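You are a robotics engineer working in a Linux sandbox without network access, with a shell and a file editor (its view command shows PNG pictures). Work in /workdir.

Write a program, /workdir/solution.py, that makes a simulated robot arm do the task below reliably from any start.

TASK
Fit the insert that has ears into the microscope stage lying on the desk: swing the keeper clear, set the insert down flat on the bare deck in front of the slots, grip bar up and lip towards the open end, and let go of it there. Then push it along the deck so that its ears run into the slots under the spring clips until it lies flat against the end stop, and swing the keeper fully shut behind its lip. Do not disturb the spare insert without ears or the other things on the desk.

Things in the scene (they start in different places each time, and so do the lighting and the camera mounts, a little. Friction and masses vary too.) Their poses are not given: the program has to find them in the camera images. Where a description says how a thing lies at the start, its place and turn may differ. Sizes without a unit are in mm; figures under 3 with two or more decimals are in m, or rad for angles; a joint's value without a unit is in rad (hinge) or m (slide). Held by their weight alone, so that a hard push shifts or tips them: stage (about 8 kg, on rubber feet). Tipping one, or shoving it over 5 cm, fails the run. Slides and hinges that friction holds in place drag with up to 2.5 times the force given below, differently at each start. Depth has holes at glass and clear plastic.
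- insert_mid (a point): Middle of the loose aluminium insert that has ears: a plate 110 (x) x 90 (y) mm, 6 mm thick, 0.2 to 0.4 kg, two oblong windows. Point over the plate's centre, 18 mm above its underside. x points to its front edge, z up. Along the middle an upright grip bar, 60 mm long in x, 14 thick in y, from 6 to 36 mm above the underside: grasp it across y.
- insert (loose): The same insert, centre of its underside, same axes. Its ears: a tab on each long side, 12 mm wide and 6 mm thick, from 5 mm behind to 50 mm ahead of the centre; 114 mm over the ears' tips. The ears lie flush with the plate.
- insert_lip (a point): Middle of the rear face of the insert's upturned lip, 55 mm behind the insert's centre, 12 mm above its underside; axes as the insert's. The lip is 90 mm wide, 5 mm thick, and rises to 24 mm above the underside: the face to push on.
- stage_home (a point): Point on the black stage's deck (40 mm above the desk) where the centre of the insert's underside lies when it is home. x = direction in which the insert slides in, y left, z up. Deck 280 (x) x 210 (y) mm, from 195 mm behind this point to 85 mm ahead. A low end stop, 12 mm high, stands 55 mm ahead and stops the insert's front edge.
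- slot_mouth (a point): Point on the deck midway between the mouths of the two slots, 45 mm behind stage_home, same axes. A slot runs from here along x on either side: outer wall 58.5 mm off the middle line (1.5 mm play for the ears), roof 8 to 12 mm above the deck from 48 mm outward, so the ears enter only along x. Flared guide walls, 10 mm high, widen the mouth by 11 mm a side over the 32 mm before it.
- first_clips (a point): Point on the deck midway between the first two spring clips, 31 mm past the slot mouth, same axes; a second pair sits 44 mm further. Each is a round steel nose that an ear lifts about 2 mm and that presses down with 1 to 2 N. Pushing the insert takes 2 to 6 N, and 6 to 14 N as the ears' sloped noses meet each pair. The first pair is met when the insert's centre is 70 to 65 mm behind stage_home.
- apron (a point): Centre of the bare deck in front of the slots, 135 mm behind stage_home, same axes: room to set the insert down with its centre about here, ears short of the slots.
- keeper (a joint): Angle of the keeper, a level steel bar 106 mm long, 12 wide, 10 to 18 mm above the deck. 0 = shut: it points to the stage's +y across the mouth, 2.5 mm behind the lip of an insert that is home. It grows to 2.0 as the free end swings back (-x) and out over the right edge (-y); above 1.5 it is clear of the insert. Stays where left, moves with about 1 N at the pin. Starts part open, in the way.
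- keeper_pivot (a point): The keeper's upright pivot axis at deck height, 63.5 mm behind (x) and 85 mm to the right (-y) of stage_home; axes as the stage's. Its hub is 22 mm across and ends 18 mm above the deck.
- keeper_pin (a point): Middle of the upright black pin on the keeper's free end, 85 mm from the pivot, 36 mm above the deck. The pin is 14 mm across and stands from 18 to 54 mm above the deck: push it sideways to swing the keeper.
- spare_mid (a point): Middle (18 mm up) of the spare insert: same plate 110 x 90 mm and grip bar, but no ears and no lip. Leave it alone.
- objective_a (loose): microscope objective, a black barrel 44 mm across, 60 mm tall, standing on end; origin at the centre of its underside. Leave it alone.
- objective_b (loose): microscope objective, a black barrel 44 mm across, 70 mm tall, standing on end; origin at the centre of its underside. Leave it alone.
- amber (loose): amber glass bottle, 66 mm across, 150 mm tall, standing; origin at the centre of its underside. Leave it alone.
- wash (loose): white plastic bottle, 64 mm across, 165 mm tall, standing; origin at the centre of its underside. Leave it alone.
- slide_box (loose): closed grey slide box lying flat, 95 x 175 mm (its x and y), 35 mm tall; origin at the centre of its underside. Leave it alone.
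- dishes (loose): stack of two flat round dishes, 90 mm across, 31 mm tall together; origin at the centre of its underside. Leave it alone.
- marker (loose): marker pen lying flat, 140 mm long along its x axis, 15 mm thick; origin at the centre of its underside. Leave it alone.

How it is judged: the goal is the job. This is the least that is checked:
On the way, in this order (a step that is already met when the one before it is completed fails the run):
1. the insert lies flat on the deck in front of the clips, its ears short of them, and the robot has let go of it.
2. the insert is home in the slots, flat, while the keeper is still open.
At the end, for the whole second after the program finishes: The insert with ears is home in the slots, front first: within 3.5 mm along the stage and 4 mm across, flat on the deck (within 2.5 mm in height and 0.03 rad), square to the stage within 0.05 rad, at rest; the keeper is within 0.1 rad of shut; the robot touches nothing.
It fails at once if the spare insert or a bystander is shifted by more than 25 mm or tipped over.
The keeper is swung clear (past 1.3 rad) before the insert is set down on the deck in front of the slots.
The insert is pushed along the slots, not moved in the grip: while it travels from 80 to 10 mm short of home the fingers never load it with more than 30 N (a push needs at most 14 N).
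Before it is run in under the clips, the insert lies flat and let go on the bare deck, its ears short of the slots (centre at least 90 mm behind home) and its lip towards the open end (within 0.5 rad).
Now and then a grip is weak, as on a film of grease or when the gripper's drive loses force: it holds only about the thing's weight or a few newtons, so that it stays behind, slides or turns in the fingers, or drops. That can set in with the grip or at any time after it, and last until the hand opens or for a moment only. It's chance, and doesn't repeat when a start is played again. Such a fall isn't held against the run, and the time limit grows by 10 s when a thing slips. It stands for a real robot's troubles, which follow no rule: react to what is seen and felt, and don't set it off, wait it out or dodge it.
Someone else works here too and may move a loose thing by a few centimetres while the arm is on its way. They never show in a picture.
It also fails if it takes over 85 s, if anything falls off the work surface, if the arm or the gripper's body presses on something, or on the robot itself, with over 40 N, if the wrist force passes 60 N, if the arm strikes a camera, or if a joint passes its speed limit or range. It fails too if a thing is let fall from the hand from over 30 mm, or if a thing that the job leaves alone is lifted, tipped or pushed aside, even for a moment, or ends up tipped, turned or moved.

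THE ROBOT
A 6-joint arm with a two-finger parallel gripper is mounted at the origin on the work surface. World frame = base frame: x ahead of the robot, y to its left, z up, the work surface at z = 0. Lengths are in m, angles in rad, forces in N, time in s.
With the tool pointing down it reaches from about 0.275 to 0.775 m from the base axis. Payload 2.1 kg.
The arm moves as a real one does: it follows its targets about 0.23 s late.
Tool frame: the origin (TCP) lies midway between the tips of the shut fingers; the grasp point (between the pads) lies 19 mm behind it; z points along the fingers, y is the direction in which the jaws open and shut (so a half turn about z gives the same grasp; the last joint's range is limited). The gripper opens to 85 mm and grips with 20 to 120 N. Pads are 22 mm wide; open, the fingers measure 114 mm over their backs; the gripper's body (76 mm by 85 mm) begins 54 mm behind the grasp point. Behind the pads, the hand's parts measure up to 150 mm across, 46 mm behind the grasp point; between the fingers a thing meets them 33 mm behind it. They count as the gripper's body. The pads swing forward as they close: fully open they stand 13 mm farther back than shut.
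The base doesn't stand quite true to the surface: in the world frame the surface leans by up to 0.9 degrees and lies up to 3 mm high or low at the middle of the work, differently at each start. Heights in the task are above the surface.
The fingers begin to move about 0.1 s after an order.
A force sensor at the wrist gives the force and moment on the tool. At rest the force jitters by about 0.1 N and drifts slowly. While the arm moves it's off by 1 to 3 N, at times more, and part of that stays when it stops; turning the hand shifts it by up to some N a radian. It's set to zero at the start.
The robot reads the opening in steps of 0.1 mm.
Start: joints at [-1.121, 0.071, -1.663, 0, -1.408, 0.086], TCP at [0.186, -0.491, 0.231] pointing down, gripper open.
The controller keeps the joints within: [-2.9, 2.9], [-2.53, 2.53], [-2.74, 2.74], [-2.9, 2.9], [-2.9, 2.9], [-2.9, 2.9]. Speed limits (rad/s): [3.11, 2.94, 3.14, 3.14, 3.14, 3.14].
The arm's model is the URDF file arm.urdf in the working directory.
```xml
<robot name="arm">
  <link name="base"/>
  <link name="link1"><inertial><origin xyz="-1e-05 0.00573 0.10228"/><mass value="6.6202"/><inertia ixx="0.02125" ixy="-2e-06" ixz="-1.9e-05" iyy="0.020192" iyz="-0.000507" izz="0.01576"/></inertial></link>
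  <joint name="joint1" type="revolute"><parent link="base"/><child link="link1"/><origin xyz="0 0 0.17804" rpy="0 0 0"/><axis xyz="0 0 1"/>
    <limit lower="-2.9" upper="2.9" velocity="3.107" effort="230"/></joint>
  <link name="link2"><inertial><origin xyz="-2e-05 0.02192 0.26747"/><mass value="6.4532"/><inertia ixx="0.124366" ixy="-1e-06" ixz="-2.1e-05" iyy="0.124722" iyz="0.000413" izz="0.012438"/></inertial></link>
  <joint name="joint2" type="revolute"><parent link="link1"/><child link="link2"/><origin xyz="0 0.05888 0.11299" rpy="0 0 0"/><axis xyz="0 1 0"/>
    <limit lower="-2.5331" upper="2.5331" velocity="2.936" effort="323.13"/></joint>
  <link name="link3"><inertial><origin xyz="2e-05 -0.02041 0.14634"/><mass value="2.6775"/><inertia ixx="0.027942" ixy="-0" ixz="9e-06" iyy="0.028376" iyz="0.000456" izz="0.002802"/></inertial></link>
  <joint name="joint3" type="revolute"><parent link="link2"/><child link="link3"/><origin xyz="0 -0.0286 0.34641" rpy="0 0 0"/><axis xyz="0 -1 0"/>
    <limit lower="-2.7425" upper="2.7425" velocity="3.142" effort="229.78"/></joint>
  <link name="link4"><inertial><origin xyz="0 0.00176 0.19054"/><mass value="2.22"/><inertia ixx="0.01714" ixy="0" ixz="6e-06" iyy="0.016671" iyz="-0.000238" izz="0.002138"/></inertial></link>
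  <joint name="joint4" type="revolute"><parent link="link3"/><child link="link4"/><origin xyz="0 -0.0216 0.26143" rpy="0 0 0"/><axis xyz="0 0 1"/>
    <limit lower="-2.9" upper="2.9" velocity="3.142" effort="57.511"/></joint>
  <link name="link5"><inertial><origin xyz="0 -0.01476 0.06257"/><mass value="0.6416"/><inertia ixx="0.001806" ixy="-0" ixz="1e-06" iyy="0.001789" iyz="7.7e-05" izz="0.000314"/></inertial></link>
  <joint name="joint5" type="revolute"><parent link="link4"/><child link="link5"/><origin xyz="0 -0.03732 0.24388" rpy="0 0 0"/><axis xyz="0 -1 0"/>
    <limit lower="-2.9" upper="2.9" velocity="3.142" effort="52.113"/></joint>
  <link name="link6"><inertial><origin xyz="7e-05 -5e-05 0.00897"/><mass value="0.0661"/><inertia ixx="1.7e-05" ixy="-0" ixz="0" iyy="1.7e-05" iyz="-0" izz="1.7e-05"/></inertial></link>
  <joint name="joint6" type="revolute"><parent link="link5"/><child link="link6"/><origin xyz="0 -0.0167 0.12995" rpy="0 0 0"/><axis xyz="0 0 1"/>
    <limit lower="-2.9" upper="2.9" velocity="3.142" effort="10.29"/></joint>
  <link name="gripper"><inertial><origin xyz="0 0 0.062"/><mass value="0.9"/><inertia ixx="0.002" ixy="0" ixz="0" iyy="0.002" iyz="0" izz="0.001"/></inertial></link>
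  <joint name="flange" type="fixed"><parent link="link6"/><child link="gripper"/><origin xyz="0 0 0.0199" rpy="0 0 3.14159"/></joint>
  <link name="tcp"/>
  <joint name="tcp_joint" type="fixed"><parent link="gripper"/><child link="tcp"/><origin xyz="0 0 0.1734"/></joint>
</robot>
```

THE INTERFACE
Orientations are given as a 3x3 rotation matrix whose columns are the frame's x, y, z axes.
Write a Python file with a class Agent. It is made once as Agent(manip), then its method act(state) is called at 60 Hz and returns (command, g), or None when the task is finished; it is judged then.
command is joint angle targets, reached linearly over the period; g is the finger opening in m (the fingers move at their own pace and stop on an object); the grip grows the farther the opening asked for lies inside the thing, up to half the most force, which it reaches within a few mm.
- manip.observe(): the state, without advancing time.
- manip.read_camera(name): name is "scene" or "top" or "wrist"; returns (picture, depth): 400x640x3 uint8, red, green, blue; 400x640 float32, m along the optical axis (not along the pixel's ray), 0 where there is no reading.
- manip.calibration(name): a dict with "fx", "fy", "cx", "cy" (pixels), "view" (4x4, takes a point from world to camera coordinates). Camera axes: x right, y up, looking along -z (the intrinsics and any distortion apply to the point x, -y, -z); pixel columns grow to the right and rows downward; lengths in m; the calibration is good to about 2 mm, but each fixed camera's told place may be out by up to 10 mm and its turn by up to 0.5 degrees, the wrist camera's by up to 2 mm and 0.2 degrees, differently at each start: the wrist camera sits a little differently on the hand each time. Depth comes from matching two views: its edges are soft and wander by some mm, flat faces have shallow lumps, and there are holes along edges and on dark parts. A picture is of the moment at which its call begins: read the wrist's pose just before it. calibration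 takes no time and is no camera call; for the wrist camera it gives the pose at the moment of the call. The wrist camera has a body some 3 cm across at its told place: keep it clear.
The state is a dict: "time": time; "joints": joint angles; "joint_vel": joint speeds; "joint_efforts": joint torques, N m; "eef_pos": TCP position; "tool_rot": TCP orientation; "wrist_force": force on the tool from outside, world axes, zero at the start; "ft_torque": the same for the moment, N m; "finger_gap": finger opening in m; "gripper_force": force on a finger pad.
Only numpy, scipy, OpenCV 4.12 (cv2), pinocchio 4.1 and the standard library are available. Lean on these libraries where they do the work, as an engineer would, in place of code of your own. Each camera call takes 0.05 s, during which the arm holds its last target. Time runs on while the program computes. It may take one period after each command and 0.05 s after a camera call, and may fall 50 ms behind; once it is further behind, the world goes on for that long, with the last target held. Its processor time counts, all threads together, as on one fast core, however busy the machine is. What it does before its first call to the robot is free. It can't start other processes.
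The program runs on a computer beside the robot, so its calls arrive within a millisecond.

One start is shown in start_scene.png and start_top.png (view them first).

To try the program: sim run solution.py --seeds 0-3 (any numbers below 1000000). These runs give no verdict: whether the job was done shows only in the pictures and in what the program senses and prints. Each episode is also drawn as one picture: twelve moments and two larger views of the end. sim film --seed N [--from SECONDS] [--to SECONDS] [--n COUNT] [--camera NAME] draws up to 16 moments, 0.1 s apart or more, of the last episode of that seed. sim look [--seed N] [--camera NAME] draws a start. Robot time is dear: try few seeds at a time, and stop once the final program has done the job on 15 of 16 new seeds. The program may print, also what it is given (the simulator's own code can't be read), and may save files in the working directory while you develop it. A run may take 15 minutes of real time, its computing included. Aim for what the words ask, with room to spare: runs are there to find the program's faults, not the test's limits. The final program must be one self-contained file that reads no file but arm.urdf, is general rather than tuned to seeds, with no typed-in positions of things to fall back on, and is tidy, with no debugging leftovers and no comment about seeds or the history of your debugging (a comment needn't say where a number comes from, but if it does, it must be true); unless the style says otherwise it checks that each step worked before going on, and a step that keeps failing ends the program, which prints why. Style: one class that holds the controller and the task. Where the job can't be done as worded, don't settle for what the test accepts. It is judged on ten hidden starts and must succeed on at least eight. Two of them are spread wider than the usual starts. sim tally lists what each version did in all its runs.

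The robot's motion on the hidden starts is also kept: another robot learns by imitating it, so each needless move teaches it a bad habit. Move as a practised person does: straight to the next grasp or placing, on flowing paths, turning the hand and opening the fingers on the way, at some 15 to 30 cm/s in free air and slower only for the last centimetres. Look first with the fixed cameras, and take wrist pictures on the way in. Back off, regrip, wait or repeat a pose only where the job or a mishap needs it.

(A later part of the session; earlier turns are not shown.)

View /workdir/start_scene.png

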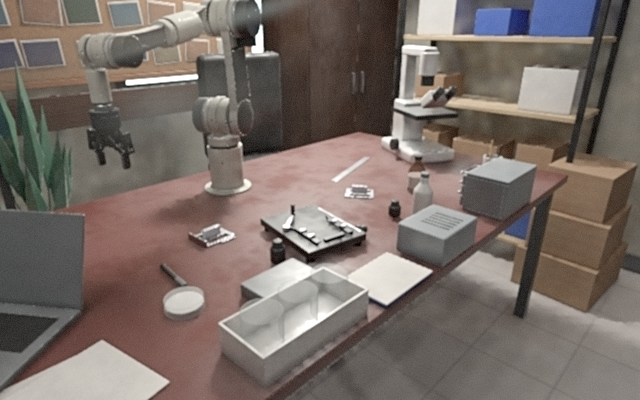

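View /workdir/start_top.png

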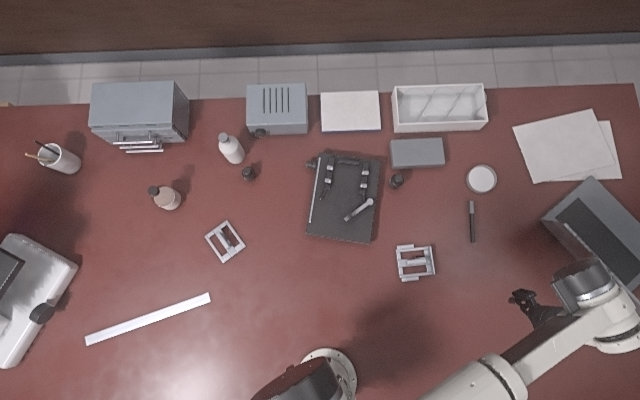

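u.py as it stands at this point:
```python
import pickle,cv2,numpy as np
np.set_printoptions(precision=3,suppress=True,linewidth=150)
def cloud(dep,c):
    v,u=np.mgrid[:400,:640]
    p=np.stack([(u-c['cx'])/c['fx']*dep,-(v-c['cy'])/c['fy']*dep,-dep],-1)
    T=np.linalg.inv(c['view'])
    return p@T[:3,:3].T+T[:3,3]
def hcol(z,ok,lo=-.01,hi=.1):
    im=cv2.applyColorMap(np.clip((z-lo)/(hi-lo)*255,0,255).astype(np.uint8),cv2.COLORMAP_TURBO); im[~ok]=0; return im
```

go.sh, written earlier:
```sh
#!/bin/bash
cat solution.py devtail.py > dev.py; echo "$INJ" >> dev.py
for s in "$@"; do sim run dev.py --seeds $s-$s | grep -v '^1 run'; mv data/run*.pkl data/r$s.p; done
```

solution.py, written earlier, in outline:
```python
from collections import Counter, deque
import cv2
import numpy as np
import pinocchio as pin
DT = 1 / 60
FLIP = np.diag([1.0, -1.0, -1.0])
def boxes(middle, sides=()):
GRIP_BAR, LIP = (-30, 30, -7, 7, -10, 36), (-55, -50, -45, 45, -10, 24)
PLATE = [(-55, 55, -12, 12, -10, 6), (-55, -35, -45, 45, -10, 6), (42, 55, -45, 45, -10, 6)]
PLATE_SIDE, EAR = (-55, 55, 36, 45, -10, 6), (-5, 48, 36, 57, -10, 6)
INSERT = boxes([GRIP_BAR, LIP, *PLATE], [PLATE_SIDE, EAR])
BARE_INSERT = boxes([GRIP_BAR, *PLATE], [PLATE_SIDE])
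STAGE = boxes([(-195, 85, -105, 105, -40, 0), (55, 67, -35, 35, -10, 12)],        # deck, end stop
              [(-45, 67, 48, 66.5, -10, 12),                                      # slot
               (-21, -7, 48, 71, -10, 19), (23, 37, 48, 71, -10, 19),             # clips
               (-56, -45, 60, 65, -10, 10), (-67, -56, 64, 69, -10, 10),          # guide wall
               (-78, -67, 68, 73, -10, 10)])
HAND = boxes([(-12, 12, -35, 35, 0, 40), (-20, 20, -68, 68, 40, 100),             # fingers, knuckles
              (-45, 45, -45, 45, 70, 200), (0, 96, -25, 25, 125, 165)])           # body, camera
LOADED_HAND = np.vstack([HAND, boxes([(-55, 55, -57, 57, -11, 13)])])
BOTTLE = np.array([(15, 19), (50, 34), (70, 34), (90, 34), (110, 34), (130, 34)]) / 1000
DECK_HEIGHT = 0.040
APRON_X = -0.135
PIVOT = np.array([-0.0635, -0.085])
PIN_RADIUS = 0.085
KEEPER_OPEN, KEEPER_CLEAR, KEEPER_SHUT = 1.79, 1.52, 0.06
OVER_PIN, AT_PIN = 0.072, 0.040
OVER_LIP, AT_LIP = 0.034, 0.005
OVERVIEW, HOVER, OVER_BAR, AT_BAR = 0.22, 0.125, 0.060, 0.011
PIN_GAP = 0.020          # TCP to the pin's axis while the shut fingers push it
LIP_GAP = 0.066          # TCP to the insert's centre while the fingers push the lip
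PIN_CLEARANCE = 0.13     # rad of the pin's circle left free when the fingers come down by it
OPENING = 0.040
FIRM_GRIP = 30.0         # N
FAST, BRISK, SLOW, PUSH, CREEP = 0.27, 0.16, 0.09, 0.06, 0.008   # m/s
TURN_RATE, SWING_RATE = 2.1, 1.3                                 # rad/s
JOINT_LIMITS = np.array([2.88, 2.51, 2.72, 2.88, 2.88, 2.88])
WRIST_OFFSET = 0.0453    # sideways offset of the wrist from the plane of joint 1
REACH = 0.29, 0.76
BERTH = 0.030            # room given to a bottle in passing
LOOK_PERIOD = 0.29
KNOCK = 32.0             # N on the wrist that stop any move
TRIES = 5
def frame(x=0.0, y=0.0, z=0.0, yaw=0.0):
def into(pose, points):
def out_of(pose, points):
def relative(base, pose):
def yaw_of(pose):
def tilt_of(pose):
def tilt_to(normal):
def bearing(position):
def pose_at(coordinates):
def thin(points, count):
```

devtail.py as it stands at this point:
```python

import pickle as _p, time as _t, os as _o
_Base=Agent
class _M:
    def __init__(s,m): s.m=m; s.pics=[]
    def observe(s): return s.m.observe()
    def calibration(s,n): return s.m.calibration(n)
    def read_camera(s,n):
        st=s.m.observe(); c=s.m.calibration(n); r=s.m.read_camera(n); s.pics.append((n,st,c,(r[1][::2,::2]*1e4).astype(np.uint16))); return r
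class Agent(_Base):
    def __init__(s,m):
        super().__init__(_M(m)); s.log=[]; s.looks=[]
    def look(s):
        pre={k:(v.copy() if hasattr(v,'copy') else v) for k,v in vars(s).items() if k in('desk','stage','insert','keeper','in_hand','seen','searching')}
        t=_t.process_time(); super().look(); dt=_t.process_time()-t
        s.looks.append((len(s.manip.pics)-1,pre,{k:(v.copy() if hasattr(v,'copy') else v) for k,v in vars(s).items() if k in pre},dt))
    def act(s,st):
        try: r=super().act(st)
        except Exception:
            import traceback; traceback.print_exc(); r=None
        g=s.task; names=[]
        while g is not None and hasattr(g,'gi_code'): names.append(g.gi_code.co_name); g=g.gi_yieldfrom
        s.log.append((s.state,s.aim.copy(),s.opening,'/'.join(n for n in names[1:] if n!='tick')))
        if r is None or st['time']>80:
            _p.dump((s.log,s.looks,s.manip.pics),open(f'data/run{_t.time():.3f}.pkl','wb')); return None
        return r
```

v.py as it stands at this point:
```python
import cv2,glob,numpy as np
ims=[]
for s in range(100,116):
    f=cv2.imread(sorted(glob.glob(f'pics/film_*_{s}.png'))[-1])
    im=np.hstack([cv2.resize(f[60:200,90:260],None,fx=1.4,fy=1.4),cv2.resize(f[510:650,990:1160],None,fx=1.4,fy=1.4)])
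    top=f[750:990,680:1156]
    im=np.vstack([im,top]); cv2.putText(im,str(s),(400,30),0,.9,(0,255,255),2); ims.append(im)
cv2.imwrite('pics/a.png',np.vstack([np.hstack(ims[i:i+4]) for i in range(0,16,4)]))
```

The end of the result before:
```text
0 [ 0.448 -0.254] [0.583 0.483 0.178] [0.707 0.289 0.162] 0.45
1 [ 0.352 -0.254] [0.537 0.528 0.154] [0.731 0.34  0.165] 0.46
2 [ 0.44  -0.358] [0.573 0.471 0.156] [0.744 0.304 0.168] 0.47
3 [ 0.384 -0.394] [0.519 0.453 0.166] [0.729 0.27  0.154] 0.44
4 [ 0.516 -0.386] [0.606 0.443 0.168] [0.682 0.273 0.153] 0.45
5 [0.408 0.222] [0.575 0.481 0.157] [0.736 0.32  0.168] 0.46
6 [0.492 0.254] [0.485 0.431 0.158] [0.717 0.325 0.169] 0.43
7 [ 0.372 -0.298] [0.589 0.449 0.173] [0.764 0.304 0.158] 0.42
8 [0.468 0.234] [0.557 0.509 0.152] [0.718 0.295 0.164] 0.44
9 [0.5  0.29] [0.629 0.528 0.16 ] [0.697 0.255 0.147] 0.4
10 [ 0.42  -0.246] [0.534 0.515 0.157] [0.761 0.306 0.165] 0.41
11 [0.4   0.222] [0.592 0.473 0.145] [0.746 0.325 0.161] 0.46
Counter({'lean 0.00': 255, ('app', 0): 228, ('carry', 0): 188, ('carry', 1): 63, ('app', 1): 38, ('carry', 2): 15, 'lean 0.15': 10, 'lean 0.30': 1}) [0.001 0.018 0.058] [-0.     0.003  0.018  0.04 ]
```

```bash
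cd /workdir; sed -i "s/'seen','searching')/'seen','searching')}|{'b':[b.copy() for b in s.bottles]/; s/if k in pre},dt/if k in pre}|{'b':[b.copy() for b in s.bottles]},dt/" devtail.py; INJ="" ./go.sh 100; sim tally | tail -2; python - <<'E'
from u import *
from solution import *
log,looks,pics=pickle.load(open('data/r100.p','rb'))
a=Agent(None); a.bottles=looks[-1][2]['b']; print(looks[0][1]['b'],a.bottles)
for st,aim,g,n in log[::10]:
    if 5<st['time']<11.5:
        a.state=st; print(f"{st['time']:.2f}",n,st['eef_pos'],round(1e3*a.clearance(a.hand,LOADED_HAND if 'place' in n else HAND)))
E
sim film --seed 100 --from 6 --to 11.5 --n 12 --camera wrist
```

```text
seed 100: ran (22.67 s, 0.39 s of it while the program computed)
  peaks (forces smoothed over 0.04 s; joint_speed as a share of its limit): {'wrist_N': 19.5, 'joint_speed': 0.49}
  printed:
    Done after 21.4 s: the insert is home and the keeper is shut.
seed 100 drawn, picture: /workdir/pics/film_42_100.png
version 12, dev.py: 1 runs, on seeds 100; peak wrist force 20 N, highest fall 0 mm, largest shift of a thing to be left alone 0 mm
The program as it stands hasn't run.
[array([0.487, 0.323, 0.165]), array([0.692, 0.313, 0.148])] [array([0.487, 0.339, 0.165]), array([0.692, 0.313, 0.148])]
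5.17 grasp_insert/travel/glide [0.416 0.034 0.127] 214
5.39 grasp_insert/travel/glide [0.404 0.086 0.128] 172
5.56 grasp_insert/travel/glide [0.393 0.128 0.127] 148
5.78 grasp_insert/travel/glide [0.38  0.185 0.127] 116
5.99 grasp_insert/travel/glide [0.366 0.242 0.127] 97
6.16 grasp_insert/travel/glide [0.358 0.284 0.127] 72
6.38 grasp_insert/glide [0.366 0.339 0.127] 34
6.59 grasp_insert/glide [0.383 0.39  0.124] 28
6.76 grasp_insert/glide [0.39  0.41  0.109] 27
6.97 grasp_insert/glide [0.392 0.415 0.079] 20
7.19 grasp_insert/glide [0.393 0.415 0.053] 20
7.36 grasp_insert/settle/wait [0.393 0.415 0.037] 20
7.53 grasp_insert/settle/wait [0.393 0.415 0.022] 20
7.69 grasp_insert/wait [0.393 0.415 0.014] 20
7.86 grasp_insert/wait [0.393 0.415 0.012] 20
8.03 place_insert/rise_to [0.393 0.415 0.012] 16
8.24 place_insert/rise_to [0.393 0.415 0.012] 16
8.46 place_insert/rise_to [0.392 0.414 0.03 ] 16
8.62 place_insert/travel/glide [0.393 0.416 0.056] 15
8.84 place_insert/travel/glide [0.39  0.41  0.086] 18
9.06 place_insert/travel/glide [0.364 0.375 0.096] 29
9.22 place_insert/travel/glide [0.342 0.341 0.099] 39
9.44 place_insert/travel/glide [0.34  0.293 0.099] 45
9.66 place_insert/travel/glide [0.364 0.243 0.098] 66
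9.82 place_insert/travel/glide [0.386 0.204 0.098] 61
10.04 place_insert/press [0.415 0.153 0.098] 91
10.26 place_insert/press [0.442 0.105 0.097] 137
10.43 place_insert/press [0.454 0.084 0.086] 154
10.64 place_insert/press [0.456 0.08  0.069] 157
10.86 place_insert/press [0.457 0.08  0.059] 157
11.03 place_insert/press [0.457 0.08  0.056] 157
11.24 place_insert/press [0.457 0.08  0.053] 157
11.46 place_insert/let_go/wait [0.457 0.081 0.052] 157
picture: /workdir/pics/part_3_100.png
```

View /workdir/pics/part_3_100.png

```bash
cd /workdir; sim run solution.py --seeds 200-207 | grep -v drawn; sim tally | tail -1
```

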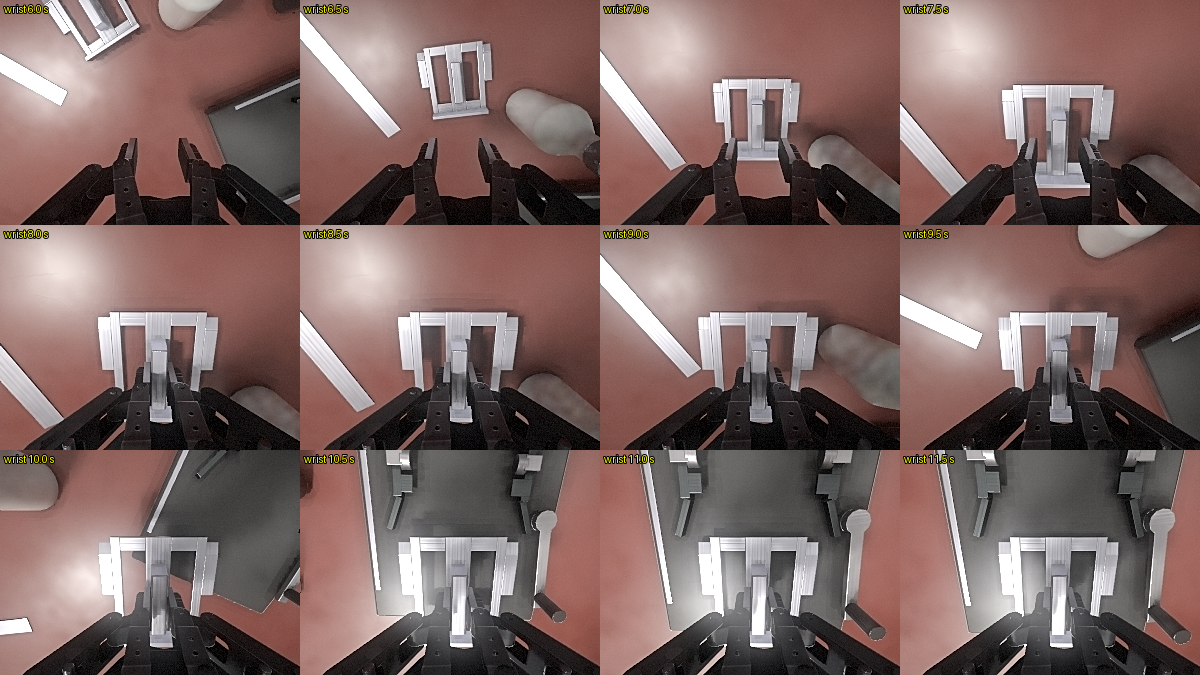

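```text
seed 200: ran (20.96 s, 0.34 s of it while the program computed)
  peaks (forces smoothed over 0.04 s; joint_speed as a share of its limit): {'wrist_N': 17.08, 'joint_speed': 0.49}
  printed:
    Done after 19.7 s: the insert is home and the keeper is shut.
seed 201: ran (20.99 s, 0.34 s of it while the program computed)
  peaks (forces smoothed over 0.04 s; joint_speed as a share of its limit): {'wrist_N': 16.87, 'joint_speed': 0.54}
  printed:
    Done after 19.7 s: the insert is home and the keeper is shut.
seed 202: ran (24.12 s, 0.32 s of it while the program computed)
  peaks (forces smoothed over 0.04 s; joint_speed as a share of its limit): {'wrist_N': 16.96, 'joint_speed': 0.51}
  printed:
    8.7 s, place_insert: the grip was too weak to lift the insert.
    Done after 22.8 s: the insert is home and the keeper is shut.
seed 203: ran (22.63 s, 0.37 s of it while the program computed)
  peaks (forces smoothed over 0.04 s; joint_speed as a share of its limit): {'wrist_N': 14.04, 'joint_speed': 0.49}; upsets: ['insert was moved 23 mm at 6.3 s']
  printed:
    Done after 21.3 s: the insert is home and the keeper is shut.
seed 204: ran (22.1 s, 0.32 s of it while the program computed)
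  peaks (forces smoothed over 0.04 s; joint_speed as a share of its limit): {'wrist_N': 14.43, 'joint_speed': 0.5}
  printed:
    Done after 20.8 s: the insert is home and the keeper is shut.
seed 205: ran (22.36 s, 0.38 s of it while the program computed)
  peaks (forces smoothed over 0.04 s; joint_speed as a share of its limit): {'wrist_N': 19.26, 'joint_speed': 0.51}; upsets: ['insert was moved 21 mm at 6.1 s']
  printed:
    Done after 21.1 s: the insert is home and the keeper is shut.
seed 206: ran (22.34 s, 0.33 s of it while the program computed)
  peaks (forces smoothed over 0.04 s; joint_speed as a share of its limit): {'wrist_N': 17.3, 'joint_speed': 0.72}; upsets: ['insert was moved 22 mm at 5.6 s']
  printed:
    Done after 21.0 s: the insert is home and the keeper is shut.
seed 207: ran (21.82 s, 0.39 s of it while the program computed)
  peaks (forces smoothed over 0.04 s; joint_speed as a share of its limit): {'wrist_N': 15.84, 'joint_speed': 0.65}; upsets: ['insert was moved 16 mm at 2.1 s']
  printed:
    Done after 20.5 s: the insert is home and the keeper is shut.
8 run
version 13, solution.py as it stands: 8 runs, on seeds 200-207; peak wrist force 19 N, highest fall 0 mm, largest shift of a thing to be left alone 0 mm
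```

```bash
cd /workdir; sim run solution.py --seeds 208-215 | grep -v drawn; sim tally | tail -1; cat > v.py <<'E'
import cv2,glob,numpy as np
ims=[]
for s in range(200,216):
    im=cv2.imread(sorted(glob.glob(f'pics/film_*_{s}.png'))[-1])[675:1125,0:480].copy(); cv2.putText(im,str(s),(400,30),0,.9,(0,255,255),2); ims.append(im)
cv2.imwrite('pics/a.png',np.vstack([np.hstack(ims[i:i+4]) for i in range(0,16,4)]))
E
python v.py; grep -n -i 'seed\|debug\|pickle\|open(' solution.py; sed -n 1,75p solution.py
```

View /workdir/pics/a.png

```text
seed 208: ran (22.22 s, 0.38 s of it while the program computed)
  peaks (forces smoothed over 0.04 s; joint_speed as a share of its limit): {'wrist_N': 16.34, 'joint_speed': 0.49}
  printed:
    Done after 20.9 s: the insert is home and the keeper is shut.
seed 209: ran (23.22 s, 0.41 s of it while the program computed)
  peaks (forces smoothed over 0.04 s; joint_speed as a share of its limit): {'wrist_N': 17.4, 'joint_speed': 0.5}
  printed:
    Done after 21.9 s: the insert is home and the keeper is shut.
seed 210: ran (23.95 s, 0.33 s of it while the program computed)
  peaks (forces smoothed over 0.04 s; joint_speed as a share of its limit): {'wrist_N': 16.93, 'joint_speed': 0.5}; upsets: ['insert was moved 23 mm at 6.4 s']
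  printed:
    Done after 22.6 s: the insert is home and the keeper is shut.
seed 211: ran (22.59 s, 0.38 s of it while the program computed)
  peaks (forces smoothed over 0.04 s; joint_speed as a share of its limit): {'wrist_N': 14.5, 'joint_speed': 0.49}; upsets: ['insert was moved 22 mm at 5.9 s']
  printed:
    Done after 21.3 s: the insert is home and the keeper is shut.
seed 212: ran (22.47 s, 0.37 s of it while the program computed)
  peaks (forces smoothed over 0.04 s; joint_speed as a share of its limit): {'wrist_N': 16.64, 'joint_speed': 0.59}
  printed:
    Done after 21.2 s: the insert is home and the keeper is shut.
seed 213: ran (22.18 s, 0.28 s of it while the program computed)
  peaks (forces smoothed over 0.04 s; joint_speed as a share of its limit): {'wrist_N': 15.55, 'joint_speed': 0.68}
  printed:
    Done after 20.9 s: the insert is home and the keeper is shut.
seed 214: ran (22.98 s, 0.42 s of it while the program computed)
  peaks (forces smoothed over 0.04 s; joint_speed as a share of its limit): {'wrist_N': 14.74, 'joint_speed': 0.49}; upsets: ['insert was moved 24 mm at 5.6 s']
  printed:
    Done after 21.7 s: the insert is home and the keeper is shut.
seed 215: ran (22.49 s, 0.31 s of it while the program computed)
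  peaks (forces smoothed over 0.04 s; joint_speed as a share of its limit): {'wrist_N': 14.71, 'joint_speed': 0.49}; upsets: ['insert was moved 25 mm at 5.6 s']
  printed:
    Done after 21.2 s: the insert is home and the keeper is shut.
8 run
version 13, solution.py as it stands: 16 runs, on seeds 200-215; peak wrist force 19 N, highest fall 0 mm, largest shift of a thing to be left alone 0 mm
"""Fit the insert with ears into the microscope stage and shut the keeper behind it.

The top camera gives a first idea of where things are. Wrist pictures taken on the way keep
the poses of the stage, the keeper and the insert up to date by fitting box models to depth.
Each step is a generator that moves an aim point one period at a time; the arm follows a
running mean of that point, which rounds the corners of the path.

Frames are 4x4 matrices. The "hand" frame is the tool frame turned z up, so that it lines up
with the frames of the stage and the insert. Its x axis points to the wrist camera.
"""
from collections import Counter, deque

import cv2
import numpy as np
import pinocchio as pin

DT = 1 / 60
FLIP = np.diag([1.0, -1.0, -1.0])


def boxes(middle, sides=()):
    """Boxes (x0, x1, y0, y1, z0, z1) in mm, `sides` mirrored in y -> corners [box, axis, 2] in m."""
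    mirrored = [(x0, x1, -y1, -y0, z0, z1) for x0, x1, y0, y1, z0, z1 in sides]
    return np.array([*middle, *sides, *mirrored], float).reshape(-1, 3, 2) / 1000


# The insert's boxes reach below its underside, so that a fit cannot settle on that face.
GRIP_BAR, LIP = (-30, 30, -7, 7, -10, 36), (-55, -50, -45, 45, -10, 24)
PLATE = [(-55, 55, -12, 12, -10, 6), (-55, -35, -45, 45, -10, 6), (42, 55, -45, 45, -10, 6)]
PLATE_SIDE, EAR = (-55, 55, 36, 45, -10, 6), (-5, 48, 36, 57, -10, 6)
INSERT = boxes([GRIP_BAR, LIP, *PLATE], [PLATE_SIDE, EAR])
BARE_INSERT = boxes([GRIP_BAR, *PLATE], [PLATE_SIDE])
STAGE = boxes([(-195, 85, -105, 105, -40, 0), (55, 67, -35, 35, -10, 12)],        # deck, end stop
              [(-45, 67, 48, 66.5, -10, 12),                                      # slot
               (-21, -7, 48, 71, -10, 19), (23, 37, 48, 71, -10, 19),             # clips
               (-56, -45, 60, 65, -10, 10), (-67, -56, 64, 69, -10, 10),          # guide wall
               (-78, -67, 68, 73, -10, 10)])
HAND = boxes([(-12, 12, -35, 35, 0, 40), (-20, 20, -68, 68, 40, 100),             # fingers, knuckles
              (-45, 45, -45, 45, 70, 200), (0, 96, -25, 25, 125, 165)])           # body, camera
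LOADED_HAND = np.vstack([HAND, boxes([(-55, 55, -57, 57, -11, 13)])])
# A bottle as a stack of balls: depth of each below the top of the cap, and its radius.
BOTTLE = np.array([(15, 19), (50, 34), (70, 34), (90, 34), (110, 34), (130, 34)]) / 1000
DECK_HEIGHT = 0.040
APRON_X = -0.135
PIVOT = np.array([-0.0635, -0.085])
PIN_RADIUS = 0.085
KEEPER_OPEN, KEEPER_CLEAR, KEEPER_SHUT = 1.79, 1.52, 0.06

# Heights of the TCP over the deck or over the insert's underside, and its distances along x.
OVER_PIN, AT_PIN = 0.072, 0.040
OVER_LIP, AT_LIP = 0.034, 0.005
OVERVIEW, HOVER, OVER_BAR, AT_BAR = 0.22, 0.125, 0.060, 0.011
PIN_GAP = 0.020          # TCP to the pin's axis while the shut fingers push it
LIP_GAP = 0.066          # TCP to the insert's centre while the fingers push the lip
PIN_CLEARANCE = 0.13     # rad of the pin's circle left free when the fingers come down by it
OPENING = 0.040
FIRM_GRIP = 30.0         # N

FAST, BRISK, SLOW, PUSH, CREEP = 0.27, 0.16, 0.09, 0.06, 0.008   # m/s
TURN_RATE, SWING_RATE = 2.1, 1.3                                 # rad/s
JOINT_LIMITS = np.array([2.88, 2.51, 2.72, 2.88, 2.88, 2.88])
WRIST_OFFSET = 0.0453    # sideways offset of the wrist from the plane of joint 1
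REACH = 0.29, 0.76
BERTH = 0.030            # room given to a bottle in passing
LOOK_PERIOD = 0.29
KNOCK = 32.0             # N on the wrist that stop any move
TRIES = 5


def frame(x=0.0, y=0.0, z=0.0, yaw=0.0):
    return pin.SE3(pin.rpy.rpyToMatrix(0.0, 0.0, yaw), np.array([x, y, z], float)).homogeneous


def into(pose, points):
    """World points in the coordinates of a frame."""
```

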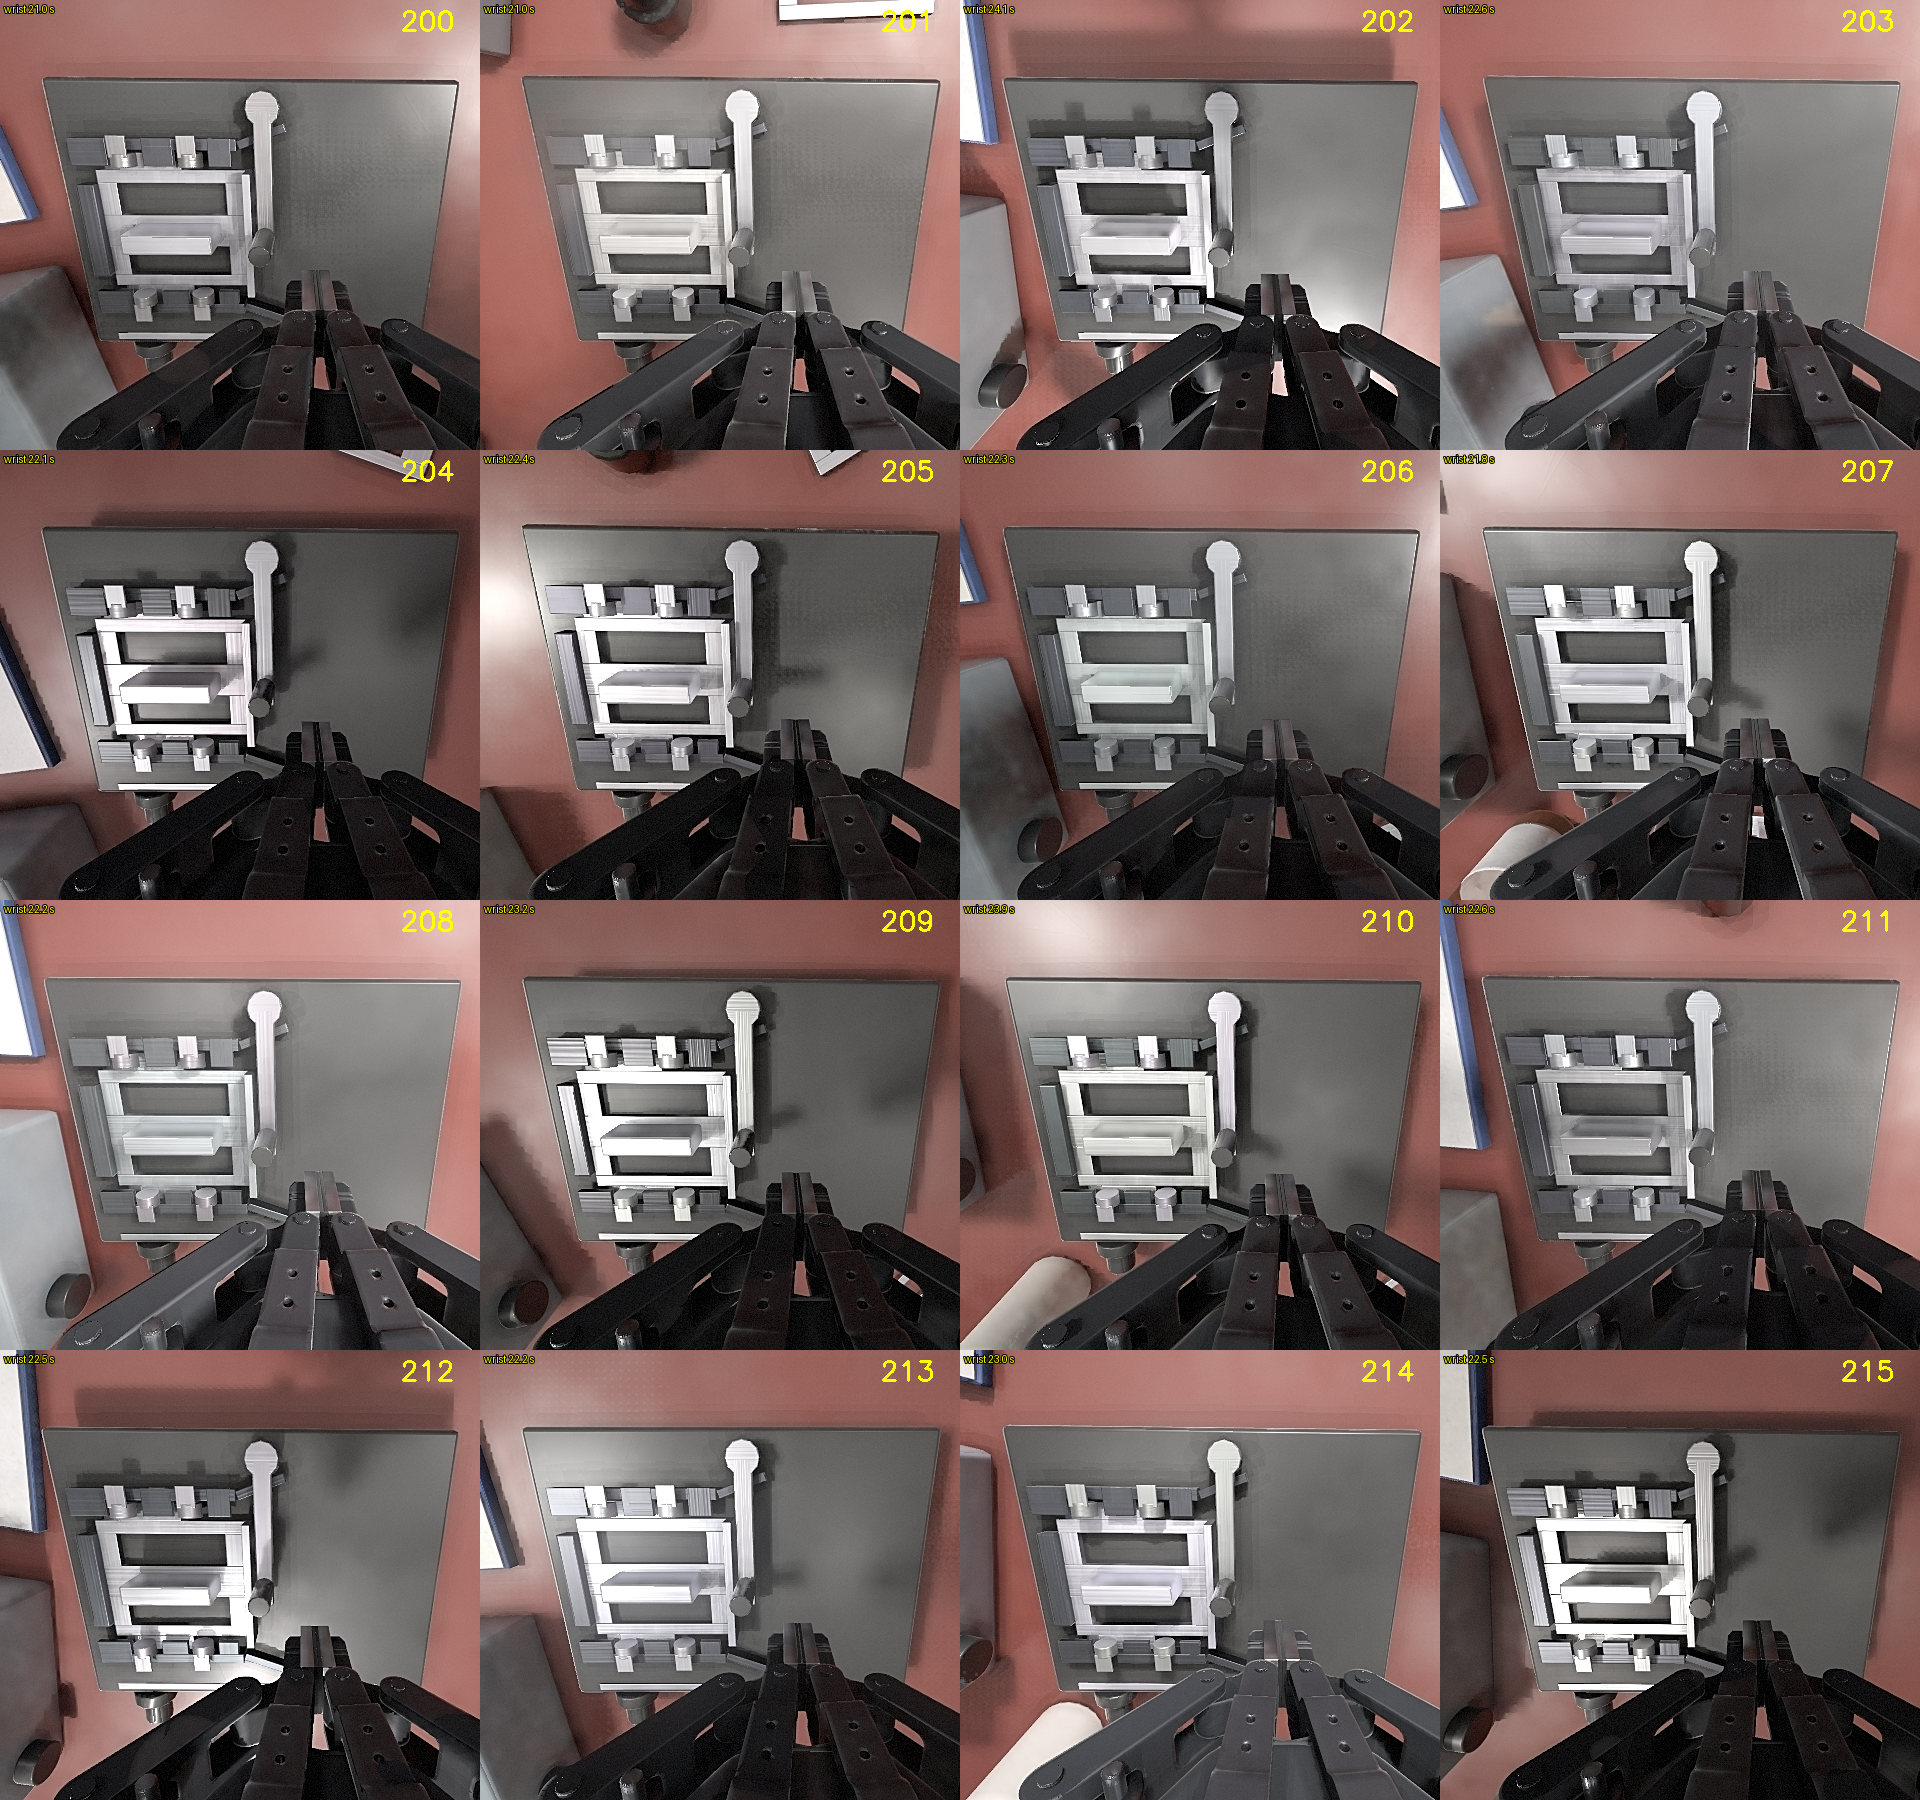

